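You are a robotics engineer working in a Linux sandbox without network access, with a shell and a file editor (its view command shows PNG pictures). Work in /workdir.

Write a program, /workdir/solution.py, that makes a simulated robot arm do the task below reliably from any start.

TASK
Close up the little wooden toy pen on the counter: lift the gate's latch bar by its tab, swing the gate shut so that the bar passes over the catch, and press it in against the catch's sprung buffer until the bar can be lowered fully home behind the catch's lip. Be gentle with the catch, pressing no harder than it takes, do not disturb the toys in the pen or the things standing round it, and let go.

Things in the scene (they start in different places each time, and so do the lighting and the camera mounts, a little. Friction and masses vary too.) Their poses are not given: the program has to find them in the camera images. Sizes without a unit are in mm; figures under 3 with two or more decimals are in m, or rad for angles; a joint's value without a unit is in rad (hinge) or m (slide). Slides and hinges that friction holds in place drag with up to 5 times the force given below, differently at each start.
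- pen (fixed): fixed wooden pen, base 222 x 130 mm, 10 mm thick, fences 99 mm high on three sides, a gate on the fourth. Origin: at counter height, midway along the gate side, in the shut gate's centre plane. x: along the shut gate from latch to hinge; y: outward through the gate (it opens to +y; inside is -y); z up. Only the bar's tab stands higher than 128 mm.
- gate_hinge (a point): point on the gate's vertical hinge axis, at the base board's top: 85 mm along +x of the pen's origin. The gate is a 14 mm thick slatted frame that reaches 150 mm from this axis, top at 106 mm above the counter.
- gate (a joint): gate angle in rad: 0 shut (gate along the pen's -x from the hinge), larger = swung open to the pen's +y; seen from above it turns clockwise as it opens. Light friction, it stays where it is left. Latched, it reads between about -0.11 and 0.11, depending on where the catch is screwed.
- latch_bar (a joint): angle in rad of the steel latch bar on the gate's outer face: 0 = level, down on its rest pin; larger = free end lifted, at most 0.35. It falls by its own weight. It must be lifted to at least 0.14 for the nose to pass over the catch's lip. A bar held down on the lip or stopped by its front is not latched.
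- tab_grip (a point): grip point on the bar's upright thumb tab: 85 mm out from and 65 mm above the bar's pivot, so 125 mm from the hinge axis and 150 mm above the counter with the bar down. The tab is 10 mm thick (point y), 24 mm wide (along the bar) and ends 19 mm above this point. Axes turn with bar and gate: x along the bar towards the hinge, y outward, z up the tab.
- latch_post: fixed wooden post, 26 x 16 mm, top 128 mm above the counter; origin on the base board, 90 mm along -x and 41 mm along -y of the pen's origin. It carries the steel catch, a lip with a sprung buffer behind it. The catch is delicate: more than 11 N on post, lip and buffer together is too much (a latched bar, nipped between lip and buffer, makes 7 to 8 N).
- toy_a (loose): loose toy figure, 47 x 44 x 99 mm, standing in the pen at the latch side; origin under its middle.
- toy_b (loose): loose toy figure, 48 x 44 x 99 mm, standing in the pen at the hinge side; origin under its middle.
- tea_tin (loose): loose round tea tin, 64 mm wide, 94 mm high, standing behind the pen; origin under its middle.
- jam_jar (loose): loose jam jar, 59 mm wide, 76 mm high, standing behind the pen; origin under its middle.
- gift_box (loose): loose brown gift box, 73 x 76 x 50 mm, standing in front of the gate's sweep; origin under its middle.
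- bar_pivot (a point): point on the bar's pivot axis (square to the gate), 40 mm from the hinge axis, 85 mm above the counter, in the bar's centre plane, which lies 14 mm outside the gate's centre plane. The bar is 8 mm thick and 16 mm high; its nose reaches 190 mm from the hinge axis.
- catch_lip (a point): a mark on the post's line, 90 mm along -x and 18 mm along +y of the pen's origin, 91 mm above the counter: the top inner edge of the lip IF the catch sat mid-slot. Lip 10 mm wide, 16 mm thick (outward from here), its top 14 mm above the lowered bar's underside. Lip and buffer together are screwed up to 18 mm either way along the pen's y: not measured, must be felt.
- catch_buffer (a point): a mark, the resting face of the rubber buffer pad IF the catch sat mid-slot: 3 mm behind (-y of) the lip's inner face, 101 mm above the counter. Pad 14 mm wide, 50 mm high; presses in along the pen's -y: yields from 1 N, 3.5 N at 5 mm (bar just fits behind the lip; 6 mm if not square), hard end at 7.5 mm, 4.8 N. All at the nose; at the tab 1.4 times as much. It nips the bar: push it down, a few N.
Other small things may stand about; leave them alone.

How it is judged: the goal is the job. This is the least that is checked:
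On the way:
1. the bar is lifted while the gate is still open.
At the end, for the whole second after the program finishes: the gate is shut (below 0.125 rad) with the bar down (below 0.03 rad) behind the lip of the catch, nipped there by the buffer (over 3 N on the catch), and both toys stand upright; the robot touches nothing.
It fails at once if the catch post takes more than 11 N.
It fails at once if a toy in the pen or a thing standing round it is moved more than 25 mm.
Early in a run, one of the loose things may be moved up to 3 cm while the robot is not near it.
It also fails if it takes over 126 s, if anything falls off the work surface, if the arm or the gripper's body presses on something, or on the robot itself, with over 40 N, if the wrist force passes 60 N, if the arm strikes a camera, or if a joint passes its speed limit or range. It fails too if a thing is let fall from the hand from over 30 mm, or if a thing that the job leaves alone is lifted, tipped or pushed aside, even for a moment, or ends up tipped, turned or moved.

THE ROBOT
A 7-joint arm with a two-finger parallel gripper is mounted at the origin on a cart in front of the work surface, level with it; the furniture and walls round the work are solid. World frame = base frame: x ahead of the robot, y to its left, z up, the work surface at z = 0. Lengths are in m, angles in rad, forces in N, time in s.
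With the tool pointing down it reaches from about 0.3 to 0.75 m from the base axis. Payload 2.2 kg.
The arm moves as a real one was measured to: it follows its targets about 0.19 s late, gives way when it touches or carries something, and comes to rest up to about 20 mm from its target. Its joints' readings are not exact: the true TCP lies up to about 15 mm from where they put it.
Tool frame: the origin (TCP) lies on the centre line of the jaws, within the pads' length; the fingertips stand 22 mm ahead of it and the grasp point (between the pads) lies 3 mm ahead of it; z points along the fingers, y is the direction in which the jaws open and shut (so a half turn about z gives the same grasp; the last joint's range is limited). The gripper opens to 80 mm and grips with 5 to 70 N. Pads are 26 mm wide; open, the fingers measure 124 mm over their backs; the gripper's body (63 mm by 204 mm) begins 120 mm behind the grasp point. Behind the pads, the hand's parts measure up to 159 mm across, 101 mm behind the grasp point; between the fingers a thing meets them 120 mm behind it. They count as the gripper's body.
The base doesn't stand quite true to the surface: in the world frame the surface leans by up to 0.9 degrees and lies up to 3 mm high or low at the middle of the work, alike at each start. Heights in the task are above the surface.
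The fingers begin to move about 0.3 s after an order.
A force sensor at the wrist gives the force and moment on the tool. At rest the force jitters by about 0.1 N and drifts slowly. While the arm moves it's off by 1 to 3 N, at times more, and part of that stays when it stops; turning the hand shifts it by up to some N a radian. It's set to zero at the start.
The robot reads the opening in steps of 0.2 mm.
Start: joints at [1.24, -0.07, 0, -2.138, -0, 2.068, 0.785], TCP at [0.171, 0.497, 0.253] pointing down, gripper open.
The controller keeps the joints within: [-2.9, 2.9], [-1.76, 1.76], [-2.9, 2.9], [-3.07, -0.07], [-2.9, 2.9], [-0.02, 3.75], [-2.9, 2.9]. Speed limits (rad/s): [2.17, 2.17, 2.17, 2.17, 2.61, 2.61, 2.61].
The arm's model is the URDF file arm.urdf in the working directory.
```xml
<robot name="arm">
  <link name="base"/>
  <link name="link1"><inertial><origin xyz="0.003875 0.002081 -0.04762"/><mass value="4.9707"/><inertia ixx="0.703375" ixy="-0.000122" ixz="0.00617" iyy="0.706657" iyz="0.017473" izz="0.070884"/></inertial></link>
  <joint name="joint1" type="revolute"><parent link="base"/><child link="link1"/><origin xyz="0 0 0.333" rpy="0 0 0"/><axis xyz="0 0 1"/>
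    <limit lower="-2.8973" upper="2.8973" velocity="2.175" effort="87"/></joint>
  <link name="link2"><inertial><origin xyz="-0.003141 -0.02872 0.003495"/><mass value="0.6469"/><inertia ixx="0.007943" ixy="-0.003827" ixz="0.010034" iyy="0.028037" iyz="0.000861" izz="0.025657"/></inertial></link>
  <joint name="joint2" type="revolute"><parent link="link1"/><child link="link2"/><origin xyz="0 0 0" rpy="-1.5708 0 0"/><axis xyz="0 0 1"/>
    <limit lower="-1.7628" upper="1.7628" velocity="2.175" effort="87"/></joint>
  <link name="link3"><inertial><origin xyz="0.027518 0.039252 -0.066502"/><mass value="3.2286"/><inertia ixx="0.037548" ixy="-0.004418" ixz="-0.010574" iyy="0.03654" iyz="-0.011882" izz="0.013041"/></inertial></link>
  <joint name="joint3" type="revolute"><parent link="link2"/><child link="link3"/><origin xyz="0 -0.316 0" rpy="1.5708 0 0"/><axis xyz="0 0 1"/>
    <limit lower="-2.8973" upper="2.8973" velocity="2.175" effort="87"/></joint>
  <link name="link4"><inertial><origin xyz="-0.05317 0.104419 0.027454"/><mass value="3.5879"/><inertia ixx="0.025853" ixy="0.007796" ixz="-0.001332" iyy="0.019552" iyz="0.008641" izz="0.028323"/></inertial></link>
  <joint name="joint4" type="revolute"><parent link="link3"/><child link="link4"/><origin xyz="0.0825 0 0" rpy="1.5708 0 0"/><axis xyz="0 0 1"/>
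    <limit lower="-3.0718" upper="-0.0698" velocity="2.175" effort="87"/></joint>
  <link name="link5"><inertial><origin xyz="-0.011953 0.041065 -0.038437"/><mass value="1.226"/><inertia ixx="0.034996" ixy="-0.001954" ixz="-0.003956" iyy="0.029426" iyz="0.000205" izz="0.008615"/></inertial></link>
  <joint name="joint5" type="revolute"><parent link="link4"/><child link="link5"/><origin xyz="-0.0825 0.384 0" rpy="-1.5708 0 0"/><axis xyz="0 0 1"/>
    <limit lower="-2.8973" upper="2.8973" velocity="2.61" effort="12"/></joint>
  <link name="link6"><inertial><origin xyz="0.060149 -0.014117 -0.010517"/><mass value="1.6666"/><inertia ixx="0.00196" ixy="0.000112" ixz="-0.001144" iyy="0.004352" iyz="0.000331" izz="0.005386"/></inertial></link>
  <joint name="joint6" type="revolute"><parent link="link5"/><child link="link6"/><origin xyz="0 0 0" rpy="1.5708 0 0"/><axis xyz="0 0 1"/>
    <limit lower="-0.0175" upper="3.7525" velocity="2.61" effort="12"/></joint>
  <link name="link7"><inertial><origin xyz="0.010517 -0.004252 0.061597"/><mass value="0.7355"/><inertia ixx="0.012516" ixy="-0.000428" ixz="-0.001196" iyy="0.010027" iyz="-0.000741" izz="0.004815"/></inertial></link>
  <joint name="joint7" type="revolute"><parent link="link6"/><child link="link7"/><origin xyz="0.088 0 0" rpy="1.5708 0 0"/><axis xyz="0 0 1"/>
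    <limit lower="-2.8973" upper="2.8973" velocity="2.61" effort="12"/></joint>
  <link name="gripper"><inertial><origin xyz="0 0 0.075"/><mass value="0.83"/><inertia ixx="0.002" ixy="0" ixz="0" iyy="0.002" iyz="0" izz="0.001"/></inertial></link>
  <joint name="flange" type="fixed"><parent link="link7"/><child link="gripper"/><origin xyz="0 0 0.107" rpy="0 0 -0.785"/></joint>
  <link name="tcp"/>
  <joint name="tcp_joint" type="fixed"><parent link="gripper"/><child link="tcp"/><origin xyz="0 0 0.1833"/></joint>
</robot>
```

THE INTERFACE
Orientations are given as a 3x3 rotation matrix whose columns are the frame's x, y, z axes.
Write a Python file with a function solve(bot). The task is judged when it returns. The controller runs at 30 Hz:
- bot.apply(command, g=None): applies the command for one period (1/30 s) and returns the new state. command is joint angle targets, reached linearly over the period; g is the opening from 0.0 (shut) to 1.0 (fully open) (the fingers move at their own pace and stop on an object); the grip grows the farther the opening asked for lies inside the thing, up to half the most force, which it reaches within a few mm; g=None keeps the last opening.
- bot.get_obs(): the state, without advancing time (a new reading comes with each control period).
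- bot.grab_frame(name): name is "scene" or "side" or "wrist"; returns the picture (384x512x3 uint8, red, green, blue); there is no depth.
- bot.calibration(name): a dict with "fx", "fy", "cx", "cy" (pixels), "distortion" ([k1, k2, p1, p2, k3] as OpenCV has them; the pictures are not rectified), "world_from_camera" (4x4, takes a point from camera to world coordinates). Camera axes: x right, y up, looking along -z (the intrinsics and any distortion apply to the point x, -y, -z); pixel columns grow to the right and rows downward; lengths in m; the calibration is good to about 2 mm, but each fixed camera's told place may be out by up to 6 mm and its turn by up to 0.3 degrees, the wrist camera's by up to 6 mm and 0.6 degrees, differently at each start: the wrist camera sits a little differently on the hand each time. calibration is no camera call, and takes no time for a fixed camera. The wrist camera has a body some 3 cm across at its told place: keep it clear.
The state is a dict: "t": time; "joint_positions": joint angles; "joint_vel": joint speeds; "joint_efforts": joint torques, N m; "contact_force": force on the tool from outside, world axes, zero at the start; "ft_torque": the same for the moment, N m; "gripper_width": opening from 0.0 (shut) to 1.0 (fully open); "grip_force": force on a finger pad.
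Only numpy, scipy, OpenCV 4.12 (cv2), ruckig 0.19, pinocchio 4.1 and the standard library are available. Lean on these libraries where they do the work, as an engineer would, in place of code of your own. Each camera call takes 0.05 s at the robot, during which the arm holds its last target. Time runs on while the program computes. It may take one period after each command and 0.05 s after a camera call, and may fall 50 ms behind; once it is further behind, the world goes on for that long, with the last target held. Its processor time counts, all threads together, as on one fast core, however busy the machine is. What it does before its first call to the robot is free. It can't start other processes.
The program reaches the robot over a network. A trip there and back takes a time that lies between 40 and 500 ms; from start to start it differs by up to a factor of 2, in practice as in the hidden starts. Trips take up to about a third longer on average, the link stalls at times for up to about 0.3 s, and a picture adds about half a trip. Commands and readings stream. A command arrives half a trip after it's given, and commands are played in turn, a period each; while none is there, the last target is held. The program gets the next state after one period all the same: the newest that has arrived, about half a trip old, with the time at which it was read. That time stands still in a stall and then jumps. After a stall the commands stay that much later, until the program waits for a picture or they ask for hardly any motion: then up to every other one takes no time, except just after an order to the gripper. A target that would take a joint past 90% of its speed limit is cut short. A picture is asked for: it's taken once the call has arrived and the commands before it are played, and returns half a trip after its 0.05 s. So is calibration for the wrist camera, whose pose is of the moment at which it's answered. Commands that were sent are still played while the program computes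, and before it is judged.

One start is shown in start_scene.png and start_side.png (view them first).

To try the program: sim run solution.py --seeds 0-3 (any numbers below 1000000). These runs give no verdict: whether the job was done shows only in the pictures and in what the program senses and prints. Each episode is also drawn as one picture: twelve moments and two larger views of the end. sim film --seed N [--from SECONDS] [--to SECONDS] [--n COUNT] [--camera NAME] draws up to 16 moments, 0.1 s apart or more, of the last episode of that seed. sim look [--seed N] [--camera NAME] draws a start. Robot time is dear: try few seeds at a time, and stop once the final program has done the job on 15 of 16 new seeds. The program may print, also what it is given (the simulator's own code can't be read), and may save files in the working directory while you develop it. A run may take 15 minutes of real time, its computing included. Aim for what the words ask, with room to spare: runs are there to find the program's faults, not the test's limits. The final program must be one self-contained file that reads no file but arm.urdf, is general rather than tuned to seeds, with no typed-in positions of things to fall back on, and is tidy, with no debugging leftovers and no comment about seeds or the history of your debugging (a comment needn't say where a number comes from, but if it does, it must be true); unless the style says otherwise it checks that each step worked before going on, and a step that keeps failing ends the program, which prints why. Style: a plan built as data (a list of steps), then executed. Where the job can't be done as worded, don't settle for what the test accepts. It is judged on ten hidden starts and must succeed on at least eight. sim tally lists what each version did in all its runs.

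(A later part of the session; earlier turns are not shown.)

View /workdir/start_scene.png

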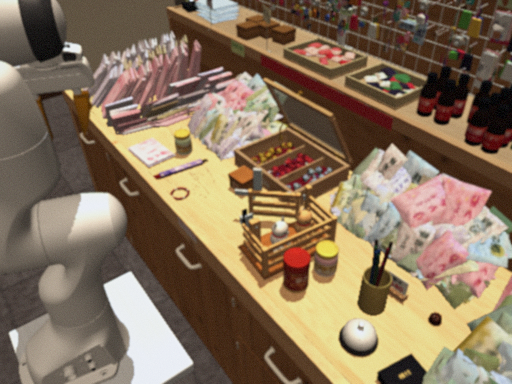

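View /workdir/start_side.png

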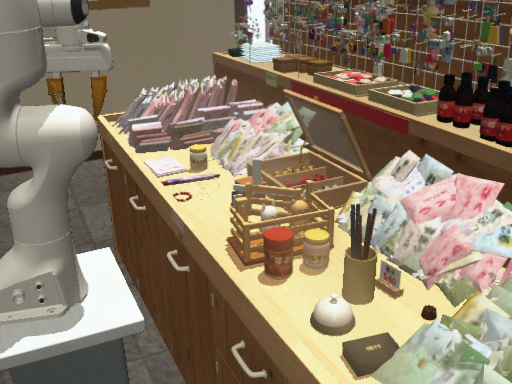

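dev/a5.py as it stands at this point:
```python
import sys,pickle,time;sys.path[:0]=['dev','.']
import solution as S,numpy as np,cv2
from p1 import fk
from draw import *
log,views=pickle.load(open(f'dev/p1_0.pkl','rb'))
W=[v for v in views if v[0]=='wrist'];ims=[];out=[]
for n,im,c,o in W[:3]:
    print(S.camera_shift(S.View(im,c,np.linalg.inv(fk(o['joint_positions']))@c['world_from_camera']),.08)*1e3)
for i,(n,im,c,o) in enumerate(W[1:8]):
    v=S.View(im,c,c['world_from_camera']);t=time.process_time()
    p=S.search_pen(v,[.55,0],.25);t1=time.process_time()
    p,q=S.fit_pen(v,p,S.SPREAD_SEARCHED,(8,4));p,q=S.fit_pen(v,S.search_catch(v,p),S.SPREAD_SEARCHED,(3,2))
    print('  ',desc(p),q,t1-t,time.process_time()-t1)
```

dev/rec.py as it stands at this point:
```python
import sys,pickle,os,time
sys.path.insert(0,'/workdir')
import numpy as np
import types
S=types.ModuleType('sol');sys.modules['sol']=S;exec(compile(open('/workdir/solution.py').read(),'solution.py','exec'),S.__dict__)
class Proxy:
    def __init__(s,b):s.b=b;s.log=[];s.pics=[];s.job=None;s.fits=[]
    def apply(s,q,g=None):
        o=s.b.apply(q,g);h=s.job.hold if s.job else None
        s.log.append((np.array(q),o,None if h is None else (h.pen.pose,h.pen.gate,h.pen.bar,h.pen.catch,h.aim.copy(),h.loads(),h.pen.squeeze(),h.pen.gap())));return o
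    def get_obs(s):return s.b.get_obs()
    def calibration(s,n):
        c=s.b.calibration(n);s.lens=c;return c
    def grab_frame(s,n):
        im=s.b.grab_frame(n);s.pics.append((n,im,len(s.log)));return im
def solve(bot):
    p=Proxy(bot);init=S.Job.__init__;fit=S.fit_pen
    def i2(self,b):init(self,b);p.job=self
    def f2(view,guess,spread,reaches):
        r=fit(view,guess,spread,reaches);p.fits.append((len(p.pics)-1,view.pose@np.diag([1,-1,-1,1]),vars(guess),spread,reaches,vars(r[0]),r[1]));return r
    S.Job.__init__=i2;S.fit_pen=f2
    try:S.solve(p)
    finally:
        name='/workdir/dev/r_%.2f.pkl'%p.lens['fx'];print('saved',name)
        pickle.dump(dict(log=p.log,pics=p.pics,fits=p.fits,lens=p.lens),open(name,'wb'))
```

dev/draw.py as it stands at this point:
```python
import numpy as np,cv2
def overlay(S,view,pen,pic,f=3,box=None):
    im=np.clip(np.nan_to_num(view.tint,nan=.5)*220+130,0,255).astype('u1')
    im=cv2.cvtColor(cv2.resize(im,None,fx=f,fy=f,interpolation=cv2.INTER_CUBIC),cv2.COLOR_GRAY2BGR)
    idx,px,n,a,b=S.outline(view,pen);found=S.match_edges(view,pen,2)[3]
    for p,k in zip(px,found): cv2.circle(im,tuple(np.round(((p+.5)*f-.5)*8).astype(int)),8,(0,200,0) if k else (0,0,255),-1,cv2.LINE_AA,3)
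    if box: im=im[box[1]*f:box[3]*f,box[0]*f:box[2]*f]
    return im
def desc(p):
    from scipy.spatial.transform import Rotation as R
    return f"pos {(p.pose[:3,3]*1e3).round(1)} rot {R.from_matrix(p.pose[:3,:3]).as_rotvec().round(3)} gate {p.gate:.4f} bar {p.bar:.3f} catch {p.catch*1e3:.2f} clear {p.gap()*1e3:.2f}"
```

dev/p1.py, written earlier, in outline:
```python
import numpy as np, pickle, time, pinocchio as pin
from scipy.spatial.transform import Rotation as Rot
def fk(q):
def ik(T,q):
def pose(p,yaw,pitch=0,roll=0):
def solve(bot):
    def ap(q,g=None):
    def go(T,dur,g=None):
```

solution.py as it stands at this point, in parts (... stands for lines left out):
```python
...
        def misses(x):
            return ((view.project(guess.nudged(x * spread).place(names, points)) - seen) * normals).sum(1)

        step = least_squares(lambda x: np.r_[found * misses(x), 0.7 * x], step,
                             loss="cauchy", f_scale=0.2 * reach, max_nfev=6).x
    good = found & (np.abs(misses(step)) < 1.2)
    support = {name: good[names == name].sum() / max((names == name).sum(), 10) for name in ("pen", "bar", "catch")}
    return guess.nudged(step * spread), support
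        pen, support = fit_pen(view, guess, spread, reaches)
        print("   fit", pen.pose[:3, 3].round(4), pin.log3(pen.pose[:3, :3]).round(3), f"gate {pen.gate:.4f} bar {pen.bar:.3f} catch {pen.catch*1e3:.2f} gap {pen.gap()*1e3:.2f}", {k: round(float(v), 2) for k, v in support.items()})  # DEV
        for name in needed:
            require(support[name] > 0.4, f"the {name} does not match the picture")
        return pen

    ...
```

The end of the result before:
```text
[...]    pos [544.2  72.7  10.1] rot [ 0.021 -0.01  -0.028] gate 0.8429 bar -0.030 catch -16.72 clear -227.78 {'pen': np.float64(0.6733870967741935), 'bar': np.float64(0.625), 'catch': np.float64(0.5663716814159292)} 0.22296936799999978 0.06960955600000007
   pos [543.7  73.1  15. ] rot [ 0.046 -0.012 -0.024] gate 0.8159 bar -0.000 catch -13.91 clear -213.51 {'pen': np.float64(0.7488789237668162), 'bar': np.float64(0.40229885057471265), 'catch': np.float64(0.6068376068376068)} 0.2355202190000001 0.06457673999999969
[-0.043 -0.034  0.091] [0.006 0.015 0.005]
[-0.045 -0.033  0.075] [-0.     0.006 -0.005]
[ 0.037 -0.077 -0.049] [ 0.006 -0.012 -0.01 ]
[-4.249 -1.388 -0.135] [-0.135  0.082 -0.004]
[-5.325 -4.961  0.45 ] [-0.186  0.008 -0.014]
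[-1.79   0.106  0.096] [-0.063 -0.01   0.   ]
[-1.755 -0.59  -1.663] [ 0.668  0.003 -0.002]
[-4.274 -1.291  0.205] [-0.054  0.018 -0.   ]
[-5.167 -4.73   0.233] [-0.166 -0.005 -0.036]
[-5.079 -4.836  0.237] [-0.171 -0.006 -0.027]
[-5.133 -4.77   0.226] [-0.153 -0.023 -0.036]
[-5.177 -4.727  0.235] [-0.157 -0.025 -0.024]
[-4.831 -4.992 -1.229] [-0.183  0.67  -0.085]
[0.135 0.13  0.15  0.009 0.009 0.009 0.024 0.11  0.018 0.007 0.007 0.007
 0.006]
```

```bash
cd /workdir; python - <<'E'
s=open('solution.py').read()
old=s[s.index("        step = least_squares(lambda x: np.r_[found"):s.index("    good = found &")]
new='''        for scale in (reach, 0.5 * reach, 0.25 * reach):
            weight = found / np.hypot(1, misses(step) / scale)
            step = least_squares(lambda x: np.r_[weight * misses(x), 2 * x], step, method="lm", max_nfev=3).x
'''
s=s.replace(old,new).replace('require(support[name] > 0.4','require(support[name] > 0.25')
open('solution.py','w').write(s)
E
OMP_NUM_THREADS=1 python dev/a5.py; sim run dev/rec.py --seeds 1
```

```text
[ 3.0199744  -1.18357475  1.68220545]
[ 3.31141827 -1.1634146   1.75058955]
[ 2.84970192 -1.44451079  2.90034628]
   pos [544.1  64.4   8.4] rot [ 0.009  0.003 -0.028] gate 0.8494 bar -0.000 catch -18.23 clear -232.12 {'pen': np.float64(0.7210526315789474), 'bar': np.float64(0.8237885462555066), 'catch': np.float64(0.4142857142857143)} 0.250145707 0.08796150299999994
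   pos [544.6  68.4  10.9] rot [ 0.006  0.001 -0.032] gate 0.8318 bar -0.000 catch -18.21 clear -224.47 {'pen': np.float64(0.8736842105263158), 'bar': np.float64(0.6695652173913044), 'catch': np.float64(0.5507246376811594)} 0.18973044399999994 0.08886042099999991
   pos [543.   64.7   3.3] rot [ 0.001 -0.002 -0.031] gate 0.8472 bar -0.000 catch -14.26 clear -227.19 {'pen': np.float64(0.6099585062240664), 'bar': np.float64(0.8679245283018868), 'catch': np.float64(0.2909090909090909)} 0.21604434399999994 0.0846751939999999
   pos [546.3  63.6   4.2] rot [-0.001  0.004 -0.052] gate 0.8343 bar 0.000 catch 0.44 clear -206.88 {'pen': np.float64(0.5899280575539568), 'bar': np.float64(0.8294573643410853), 'catch': np.float64(0.12727272727272726)} 0.19076703299999997 0.07843443999999988
   pos [546.1  68.1  11.2] rot [ 0.012  0.007 -0.044] gate 0.8300 bar -0.000 catch -11.04 clear -216.53 {'pen': np.float64(0.8395061728395061), 'bar': np.float64(0.8588709677419355), 'catch': np.float64(0.15384615384615385)} 0.22237038899999995 0.08238057700000012
   pos [543.9  72.3  10.4] rot [ 0.004 -0.007 -0.028] gate 0.8338 bar -0.000 catch -18.26 clear -225.38 {'pen': np.float64(0.7188755020080321), 'bar': np.float64(0.6344827586206897), 'catch': np.float64(0.7297297297297297)} 0.20183849500000006 0.08863577199999995
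   pos [544.2  72.   11.6] rot [ 0.023 -0.008 -0.033] gate 0.8279 bar -0.000 catch -16.57 clear -221.16 {'pen': np.float64(0.7022222222222222), 'bar': np.float64(0.7209302325581395), 'catch': np.float64(0.6724137931034483)} 0.22400588799999976 0.08504694400000012
seed 1: ran (77.73 s, 0.52 s of it while the program computed)
  peaks (forces smoothed over 0.04 s; joint_speed as a share of its limit): {'wrist_N': 16.28, 'joint_speed': 0.38}
  printed:
      0.0 s  measure the wrist camera's place
       camera shift [1.6 4.4 2.6]
      0.0 s  find the pen
       fit [ 0.5351  0.1107 -0.0016] [-0.009 -0.007  0.183] gate 0.8780 bar -0.000 catch 4.31 gap -222.75 {'pen': 0.69, 'bar': 0.66, 'catch': 0.68}
       fit [ 0.5356  0.1108 -0.0014] [-0.01  -0.004  0.184] gate 0.8702 bar -0.000 catch -13.62 gap -237.00 {'pen': 0.67, 'bar': 0.59, 'catch': 0.27}
      6.2 s  aim at the tab
       fit [0.5405 0.1172 0.0022] [-0.006 -0.018  0.188] gate 0.8757 bar -0.000 catch -7.33 gap -233.28 {'pen': 0.69, 'bar': 0.66, 'catch': 0.43}
     11.4 s  take the tab
       fit [0.5396 0.1174 0.0019] [-0.006 -0.015  0.188] gate 0.8777 bar 0.002 catch -2.80 gap -229.69 {'pen': 0.65, 'bar': 0.81, 'catch': 0.59}
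       grip 0.008232546583850931 34.99949182281853
       fit [0.5395 0.1205 0.0065] [-0.001 -0.018  0.194] gate 0.8776 bar 0.002 catch 1.17 gap -225.67 {'pen': 0.74, 'bar': 0.61, 'catch': 0.44}
     21.7 s  lift the bar
     24.6 s  swing the gate up to the catch
       felt gate 0.2796 bar 0.219 gap -51.23 loads [1.89 7.29]
       fit [0.5383 0.1198 0.0093] [ 0.001 -0.012  0.186] gate 0.2894 bar 0.219 catch 3.29 gap -51.09 {'pen': 0.74, 'bar': 0.86, 'catch': 0.61}
       slip [-0.3  0.1 -2.6] [-0.022 -0.016  0.026]
     29.6 s  feel for the buffer
       before zero [0.068174   2.44821707]
       felt gate 0.0321 bar 0.222 gap -2.49 loads [ 2.93 -0.87]
       fit [0.537  0.1192 0.0089] [ 0.003 -0.009  0.19 ] gate 0.0392 bar 0.221 catch 4.03 gap -3.05 {'pen': 0.62, 'bar': 0.78, 'catch': 0.64}
       slip [-0.3 -0.2 -1.7] [-0.023 -0.019  0.041]
     39.1 s  lower the bar to just over the lip
       felt gate 0.0324 bar 0.144 gap -1.82 loads [ 4.19 -3.54]
       fit [0.5357 0.1193 0.009 ] [ 0.009 -0.009  0.194] gate 0.0358 bar 0.144 catch 5.10 gap -1.36 {'pen': 0.72, 'bar': 0.73, 'catch': 0.52}
       slip [ 0.6 -0.5 -1.4] [-0.02  -0.014  0.037]
     43.1 s  press the bar past the lip
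       felt gate 0.0235 bar 0.143 gap 0.87 loads [ 5.15 -4.01]
       fit [0.5357 0.1192 0.0086] [ 0.012 -0.009  0.193] gate 0.0251 bar 0.143 catch 5.57 gap 1.06 {'pen': 0.68, 'bar': 0.72, 'catch': 0.51}
       slip [ 0.6 -0.9 -0.9] [-0.025 -0.015  0.066]
     50.8 s  lower the bar behind the lip
       felt gate 0.0256 bar 0.047 gap 0.96 loads [ 6.46 -0.6 ]
       fit [0.5353 0.1195 0.0081] [ 0.015 -0.008  0.192] gate 0.0232 bar 0.048 catch 6.11 gap 1.92 {'pen': 0.63, 'bar': 0.64, 'catch': 0.65}
       slip [ 0.3 -1.2 -0.3] [-0.019 -0.007  0.072]
     57.4 s  lower the bar home
       felt gate 0.0351 bar -0.021 gap -0.21 loads [5.1  6.97]
       fit [0.5351 0.1199 0.0063] [ 0.01  -0.005  0.196] gate 0.0290 bar -0.020 catch 6.66 gap 1.44 {'pen': 0.5, 'bar': 0.69, 'catch': 0.8}
       slip [-0.1 -1.   1.9] [-0.     0.138  0.088]
     65.3 s  let go
       felt gate 0.0315 bar -0.019 gap 0.98 loads [ 1.88 -2.77]
       fit [0.5351 0.1196 0.0053] [ 0.007 -0.003  0.195] gate 0.0322 bar -0.019 catch 6.76 gap 0.95 {'pen': 0.49, 'bar': 0.67, 'catch': 0.77}
       slip [-0.4 -0.9  2.9] [0.003 0.128 0.057]
     75.5 s  check the latch
       fit [0.536  0.1189 0.0072] [ 0.007 -0.008  0.192] gate 0.0375 bar -0.010 catch 6.26 gap -0.51 {'pen': 0.61, 'bar': 0.78, 'catch': 0.79}
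    saved /workdir/dev/r_295.18.pkl
seed 1 drawn, picture: /workdir/pics/film_3_1.png
1 run
```

View /workdir/pics/film_3_1.png

```bash
cd /workdir; mv dev/r_295.18.pkl dev/s1_a.pkl; cat > dev/show.py <<'E'
import sys,pickle;sys.path[:0]=['dev','.']
import solution as S,numpy as np,cv2
from draw import *
d=pickle.load(open(sys.argv[1],'rb'));last={f[0]:f for f in d['fits']}
ks=[int(x) for x in sys.argv[2].split(',')];box=eval(sys.argv[3]);f=int(sys.argv[4]);rows=[]
for k in ks:
    F=last[k];v=S.View(d['pics'][k][1],d['lens'],F[1]);p=S.Pen(**F[5])
    a=overlay(S,v,p,None,f,box);b=cv2.resize((((v.colour-8).clip(0,255)/255)**.7*255).astype('u1')[box[1]:box[3],box[0]:box[2],::-1],None,fx=f,fy=f,interpolation=cv2.INTER_CUBIC)
    rows.append(np.vstack([a,b]))
cv2.imwrite(sys.argv[5],np.hstack(rows))
E
python dev/show.py dev/s1_a.pkl 1,2,4 140,60,400,330 2 dev/v.png; python dev/show.py dev/s1_a.pkl 5,8,12 180,110,320,250 4 dev/v2.png
cat > dev/tr.py <<'E'
import sys,pickle;sys.path[:0]=['dev','.']
import numpy as np
from p1 import fk
np.set_printoptions(precision=2,suppress=True,linewidth=200,floatmode='fixed',sign=' ')
d=pickle.load(open(sys.argv[1],'rb'));L=d['log'];n=int(sys.argv[4])
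for i in range(6,len(L),n):
    q,o,h=L[i]
    if float(sys.argv[2])<o['t']<float(sys.argv[3]):
        F=np.mean([l[1]['contact_force'] for l in L[i-4:i+1]],0);M=np.mean([l[1]['ft_torque'] for l in L[i-4:i+1]],0)
        print('%.1f'%o['t'],F,M,'' if h is None else 'gate %.4f bar %.3f aim %.3f %.3f loads %s sq %.2f gap %.2f'%(h[1],h[2],*h[4],h[5],h[6]*1e3,h[7]*1e3),'w %.1f'%(o['gripper_width']*80))
E
python dev/tr.py dev/s1_a.pkl 18 78 12
```

View /workdir/dev/v.png

View /workdir/dev/v2.png

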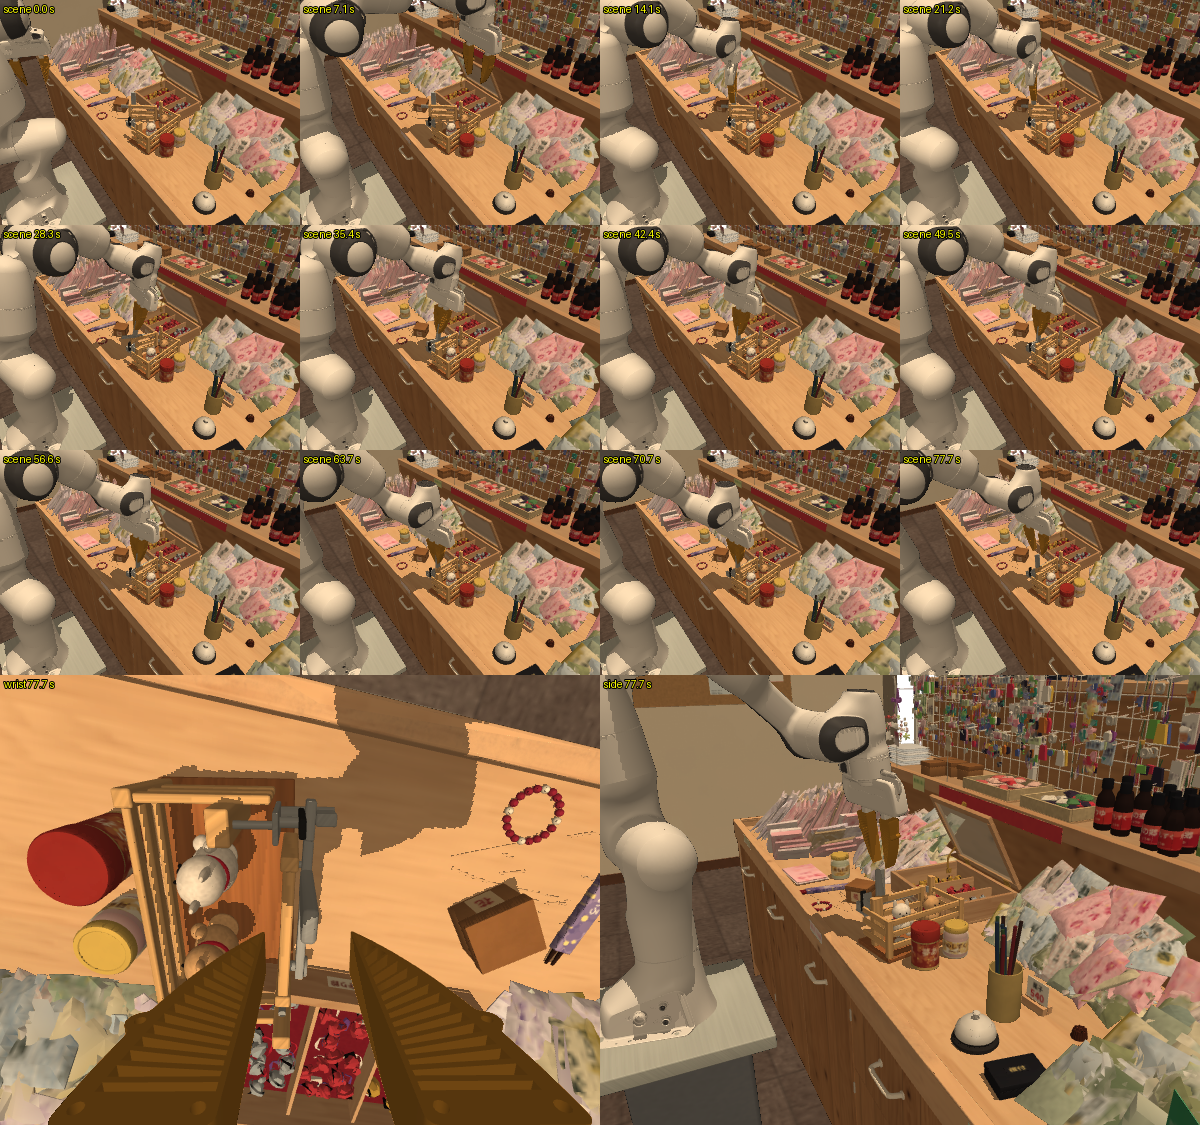

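```text
18.1 [ 1.04  3.29  0.08] [-0.03 -0.06 -0.03]  w 50.0
18.9 [ 1.00  3.26  0.13] [-0.03 -0.06 -0.04]  w 50.0
19.3 [ 1.09  3.01  0.06] [-0.03 -0.06 -0.04]  w 50.0
19.7 [ 1.10  2.96  0.09] [-0.04 -0.07 -0.04]  w 50.0
20.1 [ 1.08  3.03  0.10] [-0.05 -0.06 -0.04]  w 15.4
20.5 [ 0.38  2.22  0.94] [-0.35  0.20 -0.06]  w 8.2
21.9 [ 0.42  2.18  1.02] [-0.36  0.20 -0.06] gate 0.8778 bar 0.002 aim 0.878 0.024 loads [-0.01  0.02] sq -201.78 gap -225.76 w 8.2
22.2 [ 0.44  2.17  0.97] [-0.36  0.20 -0.06] gate 0.8776 bar 0.002 aim 0.878 0.090 loads [ 0.01  0.08] sq -201.70 gap -225.67 w 8.2
22.7 [ 0.31  2.88 -0.22] [-0.13  0.13  0.00] gate 0.8850 bar 0.027 aim 0.878 0.156 loads [-0.11 -0.24] sq -204.94 gap -229.24 w 8.0
23.1 [ 0.35  3.33 -0.27] [-0.09  0.07  0.01] gate 0.8847 bar 0.091 aim 0.878 0.220 loads [ 0.14 -0.37] sq -204.79 gap -229.07 w 8.0
23.4 [-0.01  3.09 -0.41] [-0.10 -0.02  0.01] gate 0.8799 bar 0.155 aim 0.878 0.265 loads [-0.13 -1.16] sq -202.69 gap -226.76 w 8.2
24.3 [-0.34  2.66 -0.15] [-0.12 -0.05  0.01] gate 0.8759 bar 0.209 aim 0.878 0.280 loads [-0.44 -1.35] sq -200.96 gap -224.84 w 8.2
24.7 [-0.74  2.52 -0.21] [-0.19 -0.03  0.00] gate 0.8763 bar 0.257 aim 0.863 0.278 loads [-0.70 -1.62] sq -201.14 gap -225.04 w 8.2
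25.1 [-0.71  2.52 -0.16] [-0.19 -0.04 -0.00] gate 0.8760 bar 0.257 aim 0.775 0.269 loads [-0.69 -1.71] sq -201.04 gap -224.93 w 8.2
25.5 [-0.42  2.04  1.17] [-0.37 -0.11 -0.28] gate 0.8647 bar 0.254 aim 0.687 0.261 loads [ 1.00 -2.30] sq -196.25 gap -219.65 w 8.4
25.9 [-1.80  1.40  2.67] [-0.49  0.31 -0.34] gate 0.8058 bar 0.252 aim 0.599 0.253 loads [ 0.43 -0.02] sq -173.27 gap -194.32 w 8.7
26.3 [-3.06  1.03  2.75] [-0.35  0.68 -0.42] gate 0.7364 bar 0.254 aim 0.511 0.245 loads [ 0.32  2.32] sq -149.61 gap -168.29 w 8.9
26.7 [-4.05  1.64  2.70] [-0.23  0.82 -0.43] gate 0.6556 bar 0.248 aim 0.423 0.238 loads [ 0.32  3.14] sq -125.65 gap -141.97 w 8.9
27.1 [-4.12  2.41  3.86] [-0.12  0.98 -0.43] gate 0.5614 bar 0.239 aim 0.335 0.232 loads [ 0.81  4.73] sq -101.29 gap -115.28 w 8.9
27.5 [-4.49  2.43  3.75] [-0.07  1.12 -0.44] gate 0.4731 bar 0.232 aim 0.264 0.229 loads [ 1.16  5.59] sq -81.06 gap -93.19 w 8.9
27.9 [-5.11  2.68  3.99] [-0.02  1.27 -0.43] gate 0.3835 bar 0.226 aim 0.223 0.227 loads [ 1.41  6.72] sq -62.39 gap -72.85 w 8.7
28.7 [-5.12  2.88  4.17] [-0.04  1.38 -0.43] gate 0.3471 bar 0.224 aim 0.213 0.226 loads [ 1.76  7.60] sq -55.23 gap -65.07 w 8.7
29.7 [-4.95  3.03  4.04] [-0.04  1.37 -0.43] gate 0.2895 bar 0.219 aim 0.197 0.226 loads [ 0.07  0.01] sq -42.19 gap -51.12 w 8.7
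30.1 [-5.10  3.01  4.16] [-0.04  1.39 -0.43] gate 0.2886 bar 0.219 aim 0.159 0.227 loads [ 0.03  0.11] sq -42.03 gap -50.94 w 8.7
30.5 [-4.98  3.27  4.19] [-0.01  1.47 -0.44] gate 0.2580 bar 0.219 aim 0.122 0.227 loads [ 0.34  0.72] sq -36.39 gap -44.83 w 8.7
30.9 [-5.56  2.89  4.64] [-0.02  1.53 -0.42] gate 0.2174 bar 0.219 aim 0.084 0.227 loads [-0.05  0.99] sq -29.07 gap -36.91 w 8.7
31.3 [-5.73  3.33  4.84] [-0.03  1.60 -0.41] gate 0.1798 bar 0.219 aim 0.051 0.227 loads [ 0.08  1.56] sq -22.42 gap -29.73 w 8.7
31.7 [-6.16  3.30  4.51] [-0.06  1.65 -0.41] gate 0.1379 bar 0.220 aim 0.029 0.227 loads [ 0.04  1.70] sq -15.12 gap -21.86 w 8.7
32.1 [-6.17  3.32  4.66] [-0.07  1.70 -0.40] gate 0.1080 bar 0.220 aim 0.017 0.227 loads [ 0.09  2.06] sq -9.98 gap -16.33 w 8.7
32.5 [-6.37  3.49  4.89] [-0.09  1.72 -0.40] gate 0.0891 bar 0.220 aim 0.010 0.227 loads [ 0.15  2.29] sq -6.77 gap -12.87 w 8.7
33.0 [-6.39  3.42  5.15] [-0.10  1.73 -0.39] gate 0.0793 bar 0.220 aim 0.005 0.227 loads [ 0.03  2.45] sq -5.09 gap -11.07 w 8.7
33.3 [-6.38  3.23  5.17] [-0.10  1.74 -0.40] gate 0.0734 bar 0.220 aim -0.001 0.227 loads [-0.01  2.46] sq -4.09 gap -9.99 w 8.7
33.7 [-6.51  3.35  5.02] [-0.10  1.74 -0.40] gate 0.0679 bar 0.220 aim -0.006 0.227 loads [ 0.08  2.40] sq -3.16 gap -8.99 w 8.7
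34.1 [-6.37  3.16  4.88] [-0.10  1.75 -0.39] gate 0.0615 bar 0.220 aim -0.012 0.227 loads [-0.13  0.00] sq -2.09 gap -7.84 w 8.7
34.5 [-6.44  3.26  4.95] [-0.11  1.76 -0.39] gate 0.0561 bar 0.221 aim -0.018 0.227 loads [-0.14  0.10] sq -1.17 gap -6.86 w 8.7
35.0 [-6.39  3.21  4.97] [-0.10  1.76 -0.41] gate 0.0495 bar 0.220 aim -0.023 0.227 loads [-0.09  0.20] sq -0.05 gap -5.65 w 8.4
35.3 [-6.42  3.57  4.96] [-0.04  1.74 -0.48] gate 0.0494 bar 0.220 aim -0.029 0.227 loads [ 0.57  0.02] sq -0.03 gap -5.63 w 8.7
35.7 [-6.50  3.78  4.96] [ 0.04  1.72 -0.54] gate 0.0491 bar 0.220 aim -0.034 0.227 loads [ 1.02 -0.24] sq 0.02 gap -5.58 w 8.7
36.1 [-6.61  3.98  4.95] [ 0.08  1.72 -0.57] gate 0.0468 bar 0.220 aim -0.040 0.227 loads [ 1.38 -0.35] sq 0.40 gap -5.17 w 8.7
36.5 [-6.61  4.06  4.87] [ 0.12  1.72 -0.61] gate 0.0447 bar 0.220 aim -0.046 0.227 loads [ 1.62 -0.47] sq 0.76 gap -4.78 w 8.7
37.0 [-6.61  4.11  4.81] [ 0.16  1.71 -0.63] gate 0.0415 bar 0.221 aim -0.051 0.227 loads [ 1.82 -0.59] sq 1.31 gap -4.20 w 8.7
37.3 [-6.52  4.29  4.90] [ 0.20  1.72 -0.67] gate 0.0391 bar 0.221 aim -0.057 0.227 loads [ 2.13 -0.52] sq 1.70 gap -3.77 w 8.7
37.7 [-6.37  4.54  4.77] [ 0.24  1.71 -0.70] gate 0.0364 bar 0.221 aim -0.062 0.226 loads [ 2.44 -0.59] sq 2.17 gap -3.27 w 8.7
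39.2 [-6.26  4.80  4.63] [ 0.32  1.67 -0.75] gate 0.0389 bar 0.221 aim -0.063 0.224 loads [ 2.91 -0.91] sq 2.48 gap -3.00 w 8.7
39.6 [-6.25  4.73  4.69] [ 0.32  1.68 -0.75] gate 0.0390 bar 0.221 aim -0.063 0.208 loads [ 2.91 -0.87] sq 2.46 gap -3.01 w 8.7
40.0 [-4.04  5.34  3.28] [ 0.50  0.94 -0.72] gate 0.0368 bar 0.220 aim -0.063 0.192 loads [ 3.04 -5.79] sq 2.84 gap -2.61 w 8.7
40.4 [-3.90  5.84  3.78] [ 0.53  1.03 -0.72] gate 0.0360 bar 0.211 aim -0.062 0.176 loads [ 3.30 -5.12] sq 2.96 gap -2.48 w 8.7
40.8 [-4.13  6.24  3.82] [ 0.64  1.13 -0.72] gate 0.0344 bar 0.198 aim -0.061 0.160 loads [ 3.51 -4.40] sq 3.24 gap -2.17 w 8.7
41.2 [-4.12  6.92  4.24] [ 0.75  1.21 -0.70] gate 0.0332 bar 0.182 aim -0.059 0.144 loads [ 3.95 -3.73] sq 3.45 gap -1.96 w 8.7
42.0 [-4.82  7.50  4.67] [ 0.84  1.31 -0.67] gate 0.0323 bar 0.169 aim -0.057 0.132 loads [ 4.16 -3.31] sq 3.59 gap -1.80 w 8.7
43.1 [-4.58  7.70  4.43] [ 0.84  1.27 -0.65] gate 0.0324 bar 0.144 aim -0.057 0.132 loads [ 4.19 -3.54] sq 3.57 gap -1.82 w 8.7
43.5 [-4.65  7.70  4.48] [ 0.84  1.27 -0.65] gate 0.0361 bar 0.144 aim -0.060 0.132 loads [ 4.22 -3.49] sq 4.03 gap -1.41 w 8.7
43.9 [-4.62  7.72  4.41] [ 0.84  1.27 -0.65] gate 0.0359 bar 0.144 aim -0.063 0.132 loads [ 4.21 -3.58] sq 4.05 gap -1.38 w 8.7
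44.3 [-4.57  7.49  4.45] [ 0.80  1.26 -0.66] gate 0.0359 bar 0.144 aim -0.066 0.132 loads [ 4.14 -3.54] sq 4.06 gap -1.38 w 8.7
44.7 [-4.53  7.23  4.29] [ 0.75  1.22 -0.68] gate 0.0362 bar 0.143 aim -0.070 0.132 loads [ 4.09 -3.77] sq 4.02 gap -1.42 w 8.7
45.1 [-4.49  7.02  4.27] [ 0.68  1.22 -0.70] gate 0.0358 bar 0.143 aim -0.073 0.132 loads [ 4.01 -3.83] sq 4.07 gap -1.36 w 8.7
45.5 [-4.46  6.84  4.34] [ 0.63  1.20 -0.71] gate 0.0358 bar 0.143 aim -0.076 0.132 loads [ 3.98 -3.82] sq 4.07 gap -1.36 w 8.7
45.9 [-4.40  6.67  4.29] [ 0.62  1.19 -0.72] gate 0.0351 bar 0.143 aim -0.079 0.132 loads [ 3.91 -3.90] sq 4.20 gap -1.22 w 8.7
46.3 [-4.56  6.73  4.24] [ 0.62  1.18 -0.74] gate 0.0345 bar 0.144 aim -0.082 0.132 loads [ 4.14 -4.04] sq 4.30 gap -1.12 w 8.7
46.7 [-4.57  6.65  4.33] [ 0.61  1.19 -0.76] gate 0.0335 bar 0.143 aim -0.086 0.132 loads [ 4.15 -3.99] sq 4.47 gap -0.94 w 8.7
47.1 [-4.54  6.75  4.34] [ 0.62  1.18 -0.78] gate 0.0327 bar 0.143 aim -0.089 0.132 loads [ 4.30 -4.06] sq 4.61 gap -0.79 w 8.7
47.5 [-4.57  6.60  4.27] [ 0.62  1.17 -0.80] gate 0.0318 bar 0.143 aim -0.092 0.132 loads [ 4.29 -4.17] sq 4.75 gap -0.64 w 8.7
47.9 [-4.50  6.67  4.43] [ 0.62  1.18 -0.82] gate 0.0308 bar 0.144 aim -0.095 0.132 loads [ 4.46 -4.04] sq 4.91 gap -0.46 w 8.9
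48.3 [-4.38  6.73  4.44] [ 0.64  1.18 -0.83] gate 0.0298 bar 0.143 aim -0.098 0.132 loads [ 4.56 -3.96] sq 5.09 gap -0.28 w 8.9
48.7 [-4.53  6.81  4.38] [ 0.66  1.19 -0.85] gate 0.0283 bar 0.143 aim -0.102 0.132 loads [ 4.71 -3.98] sq 5.35 gap 0.01 w 8.9
49.1 [-4.50  6.84  4.54] [ 0.68  1.19 -0.85] gate 0.0269 bar 0.143 aim -0.105 0.132 loads [ 4.81 -3.95] sq 5.58 gap 0.25 w 8.9
49.5 [-4.52  6.96  4.36] [ 0.70  1.19 -0.87] gate 0.0255 bar 0.143 aim -0.108 0.132 loads [ 4.96 -4.10] sq 5.81 gap 0.51 w 8.9
50.9 [-4.66  6.98  4.59] [ 0.75  1.22 -0.89] gate 0.0252 bar 0.143 aim -0.108 0.128 loads [ 5.10 -3.93] sq 6.33 gap 1.03 w 8.9
51.3 [-4.71  7.04  4.62] [ 0.73  1.23 -0.89] gate 0.0251 bar 0.143 aim -0.108 0.120 loads [ 5.09 -3.90] sq 6.34 gap 1.04 w 8.9
51.7 [-4.66  7.24  4.85] [ 0.74  1.30 -0.86] gate 0.0247 bar 0.140 aim -0.108 0.112 loads [ 5.06 -3.24] sq 6.42 gap 1.12 w 8.9
52.1 [-4.83  7.35  4.75] [ 0.75  1.33 -0.85] gate 0.0242 bar 0.132 aim -0.108 0.104 loads [ 5.13 -3.08] sq 6.50 gap 1.20 w 8.9
52.5 [-4.97  7.64  4.98] [ 0.77  1.36 -0.84] gate 0.0239 bar 0.125 aim -0.108 0.096 loads [ 5.31 -2.74] sq 6.56 gap 1.27 w 8.9
52.9 [-5.02  7.91  5.06] [ 0.79  1.39 -0.83] gate 0.0234 bar 0.117 aim -0.108 0.088 loads [ 5.41 -2.59] sq 6.63 gap 1.35 w 8.9
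53.3 [-5.15  7.99  5.25] [ 0.81  1.43 -0.82] gate 0.0231 bar 0.109 aim -0.107 0.080 loads [ 5.51 -2.33] sq 6.68 gap 1.40 w 8.9
53.7 [-5.41  8.33  5.29] [ 0.85  1.47 -0.82] gate 0.0226 bar 0.102 aim -0.106 0.072 loads [ 5.61 -2.08] sq 6.78 gap 1.51 w 8.9
54.1 [-5.67  9.13  5.39] [ 1.13  1.58 -0.83] gate 0.0223 bar 0.095 aim -0.104 0.064 loads [ 6.19 -1.76] sq 6.83 gap 1.56 w 8.9
54.5 [-5.73  9.51  5.46] [ 1.19  1.62 -0.83] gate 0.0225 bar 0.087 aim -0.101 0.056 loads [ 6.65 -1.40] sq 6.79 gap 1.52 w 8.9
54.9 [-5.71  9.54  5.39] [ 1.16  1.64 -0.83] gate 0.0228 bar 0.081 aim -0.097 0.048 loads [ 6.63 -1.30] sq 6.74 gap 1.46 w 8.9
55.4 [-5.78  9.80  5.60] [ 1.15  1.67 -0.82] gate 0.0236 bar 0.071 aim -0.093 0.040 loads [ 6.81 -0.97] sq 6.61 gap 1.32 w 8.9
55.7 [-5.99  9.80  5.71] [ 1.13  1.70 -0.81] gate 0.0243 bar 0.063 aim -0.090 0.032 loads [ 6.79 -0.80] sq 6.49 gap 1.20 w 8.9
56.6 [-6.00  9.64  5.88] [ 1.10  1.71 -0.79] gate 0.0243 bar 0.060 aim -0.088 0.029 loads [ 6.59 -0.42] sq 6.49 gap 1.20 w 8.9
57.6 [-5.91  9.62  5.80] [ 1.09  1.69 -0.77] gate 0.0233 bar 0.048 aim -0.088 0.023 loads [ 6.44 -0.72] sq 7.19 gap 1.91 w 8.9
58.0 [-5.96  9.71  5.94] [ 1.08  1.73 -0.77] gate 0.0232 bar 0.048 aim -0.088 0.011 loads [ 6.44 -0.46] sq 7.21 gap 1.93 w 8.9
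58.4 [-6.43  9.94  6.12] [ 1.09  1.80 -0.76] gate 0.0237 bar 0.037 aim -0.088 -0.001 loads [ 6.62  0.05] sq 7.12 gap 1.83 w 8.9
58.8 [-6.38  9.61  6.31] [ 1.07  1.85 -0.75] gate 0.0249 bar 0.025 aim -0.088 -0.013 loads [ 6.37  0.48] sq 6.93 gap 1.63 w 8.9
59.2 [-6.75  9.67  6.15] [ 1.06  1.90 -0.73] gate 0.0253 bar 0.013 aim -0.088 -0.025 loads [ 6.40  0.51] sq 6.86 gap 1.56 w 8.9
59.6 [-6.76  9.94  6.66] [ 1.06  1.92 -0.72] gate 0.0260 bar 0.001 aim -0.088 -0.037 loads [ 6.48  1.14] sq 6.74 gap 1.43 w 8.9
60.0 [-7.00  9.93  6.60] [ 1.05  1.96 -0.69] gate 0.0268 bar -0.010 aim -0.087 -0.049 loads [ 6.43  1.31] sq 6.61 gap 1.29 w 8.9
60.4 [-7.01  9.99  7.22] [ 1.06  2.03 -0.66] gate 0.0277 bar -0.017 aim -0.087 -0.061 loads [ 6.34  1.96] sq 6.45 gap 1.11 w 8.9
60.8 [-7.10 10.11  7.94] [ 1.07  2.09 -0.63] gate 0.0282 bar -0.018 aim -0.088 -0.073 loads [ 6.23  2.93] sq 6.37 gap 1.03 w 8.9
61.2 [-7.03 10.26  8.75] [ 1.09  2.14 -0.61] gate 0.0290 bar -0.019 aim -0.089 -0.085 loads [ 6.24  3.86] sq 6.24 gap 0.89 w 8.9
61.6 [-6.92 10.05  9.39] [ 1.09  2.18 -0.57] gate 0.0296 bar -0.019 aim -0.089 -0.097 loads [ 5.96  4.49] sq 6.14 gap 0.78 w 8.9
62.0 [-6.88 10.34 10.26] [ 1.10  2.22 -0.54] gate 0.0301 bar -0.019 aim -0.090 -0.109 loads [ 5.93  5.41] sq 6.04 gap 0.68 w 8.9
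62.4 [-6.91 10.36 10.62] [ 1.11  2.20 -0.50] gate 0.0310 bar -0.020 aim -0.092 -0.121 loads [ 5.74  5.61] sq 5.90 gap 0.52 w 8.9
62.8 [-6.99 10.31 11.29] [ 1.12  2.20 -0.45] gate 0.0319 bar -0.020 aim -0.094 -0.133 loads [ 5.45  6.07] sq 5.75 gap 0.36 w 8.9
63.1 [-7.07 10.32 11.81] [ 1.14  2.21 -0.42] gate 0.0326 bar -0.020 aim -0.097 -0.145 loads [ 5.24  6.33] sq 5.62 gap 0.22 w 8.9
63.6 [-7.41 10.46 12.49] [ 1.17  2.23 -0.39] gate 0.0335 bar -0.020 aim -0.099 -0.157 loads [ 5.14  6.74] sq 5.47 gap 0.07 w 9.1
64.4 [-7.82 10.88 13.62] [ 1.35  2.19 -0.34] gate 0.0336 bar -0.021 aim -0.100 -0.161 loads [ 5.24  7.03] sq 5.45 gap 0.04 w 9.1
65.4 [-7.77 10.83 13.80] [ 1.35  2.20 -0.33] gate 0.0291 bar -0.020 aim -0.098 -0.156 loads [ 5.04  6.90] sq 6.76 gap 1.41 w 9.1
65.8 [-7.83 10.82 13.80] [ 1.34  2.19 -0.33] gate 0.0291 bar -0.020 aim -0.092 -0.144 loads [ 5.07  6.90] sq 6.76 gap 1.41 w 9.1
66.2 [-7.75 10.59 13.72] [ 1.28  2.17 -0.34] gate 0.0293 bar -0.020 aim -0.086 -0.132 loads [ 4.98  6.74] sq 6.73 gap 1.37 w 9.1
66.6 [-7.66 10.40 13.73] [ 1.21  2.16 -0.35] gate 0.0293 bar -0.020 aim -0.080 -0.120 loads [ 4.86  6.75] sq 6.74 gap 1.38 w 9.1
67.0 [-5.00 10.76  9.22] [ 1.29  1.53 -0.35] gate 0.0291 bar -0.019 aim -0.074 -0.111 loads [ 4.93  1.69] sq 6.76 gap 1.41 w 9.1
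67.4 [-4.53  9.76  7.61] [ 1.00  1.18 -0.39] gate 0.0293 bar -0.019 aim -0.068 -0.111 loads [ 4.51 -2.27] sq 6.73 gap 1.37 w 9.1
67.8 [-4.82  9.24  7.52] [ 0.86  1.13 -0.40] gate 0.0293 bar -0.019 aim -0.062 -0.111 loads [ 4.12 -3.00] sq 6.72 gap 1.37 w 9.1
68.2 [-4.76  9.20  7.58] [ 0.84  1.13 -0.38] gate 0.0294 bar -0.019 aim -0.056 -0.111 loads [ 4.02 -2.92] sq 6.72 gap 1.36 w 9.1
68.6 [-4.77  9.14  7.56] [ 0.78  1.12 -0.35] gate 0.0293 bar -0.019 aim -0.050 -0.111 loads [ 3.83 -2.94] sq 6.73 gap 1.37 w 9.1
69.0 [-4.82  8.93  7.54] [ 0.71  1.11 -0.31] gate 0.0295 bar -0.019 aim -0.044 -0.111 loads [ 3.36 -3.01] sq 6.70 gap 1.35 w 8.9
69.4 [-4.90  8.57  7.68] [ 0.64  1.10 -0.27] gate 0.0293 bar -0.019 aim -0.038 -0.111 loads [ 3.00 -2.90] sq 6.73 gap 1.37 w 8.9
69.8 [-4.81  8.45  7.73] [ 0.53  1.09 -0.25] gate 0.0291 bar -0.019 aim -0.032 -0.111 loads [ 2.77 -2.77] sq 6.77 gap 1.42 w 8.9
70.7 [-4.41  7.54  7.64] [ 0.29  1.04 -0.23] gate 0.0292 bar -0.020 aim -0.029 -0.111 loads [ 1.96 -2.76] sq 6.75 gap 1.40 w 8.7
71.7 [-4.42  7.62  7.61] [ 0.28  1.04 -0.21] gate 0.0322 bar -0.019 aim -0.029 -0.111 loads [ 1.86 -2.76] sq 6.34 gap 0.95 w 8.7
72.1 [-4.41  7.60  7.57] [ 0.29  1.04 -0.21] gate 0.0322 bar -0.019 aim -0.029 -0.111 loads [ 1.87 -2.78] sq 6.34 gap 0.95 w 8.7
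72.5 [-0.92  4.79  0.51] [-0.01  0.16 -0.08] gate 0.0322 bar -0.019 aim -0.029 -0.111 loads [ -0.66 -11.91] sq 6.34 gap 0.95 w 31.0
73.2 [-0.72  4.96  0.54] [-0.03  0.14 -0.08] gate 0.0322 bar -0.019 aim -0.029 -0.111 loads [ -0.99 -12.42] sq 6.34 gap 0.95 w 50.0
73.7 [-0.73  4.96  0.60] [-0.03  0.15 -0.08]  w 50.0
74.0 [-0.74  5.00  0.56] [-0.03  0.15 -0.07]  w 50.0
74.5 [-0.97  5.08 -0.07] [-0.03  0.15 -0.08]  w 50.0
75.3 [-0.74  4.96  0.14] [-0.03  0.16 -0.08]  w 50.0
```

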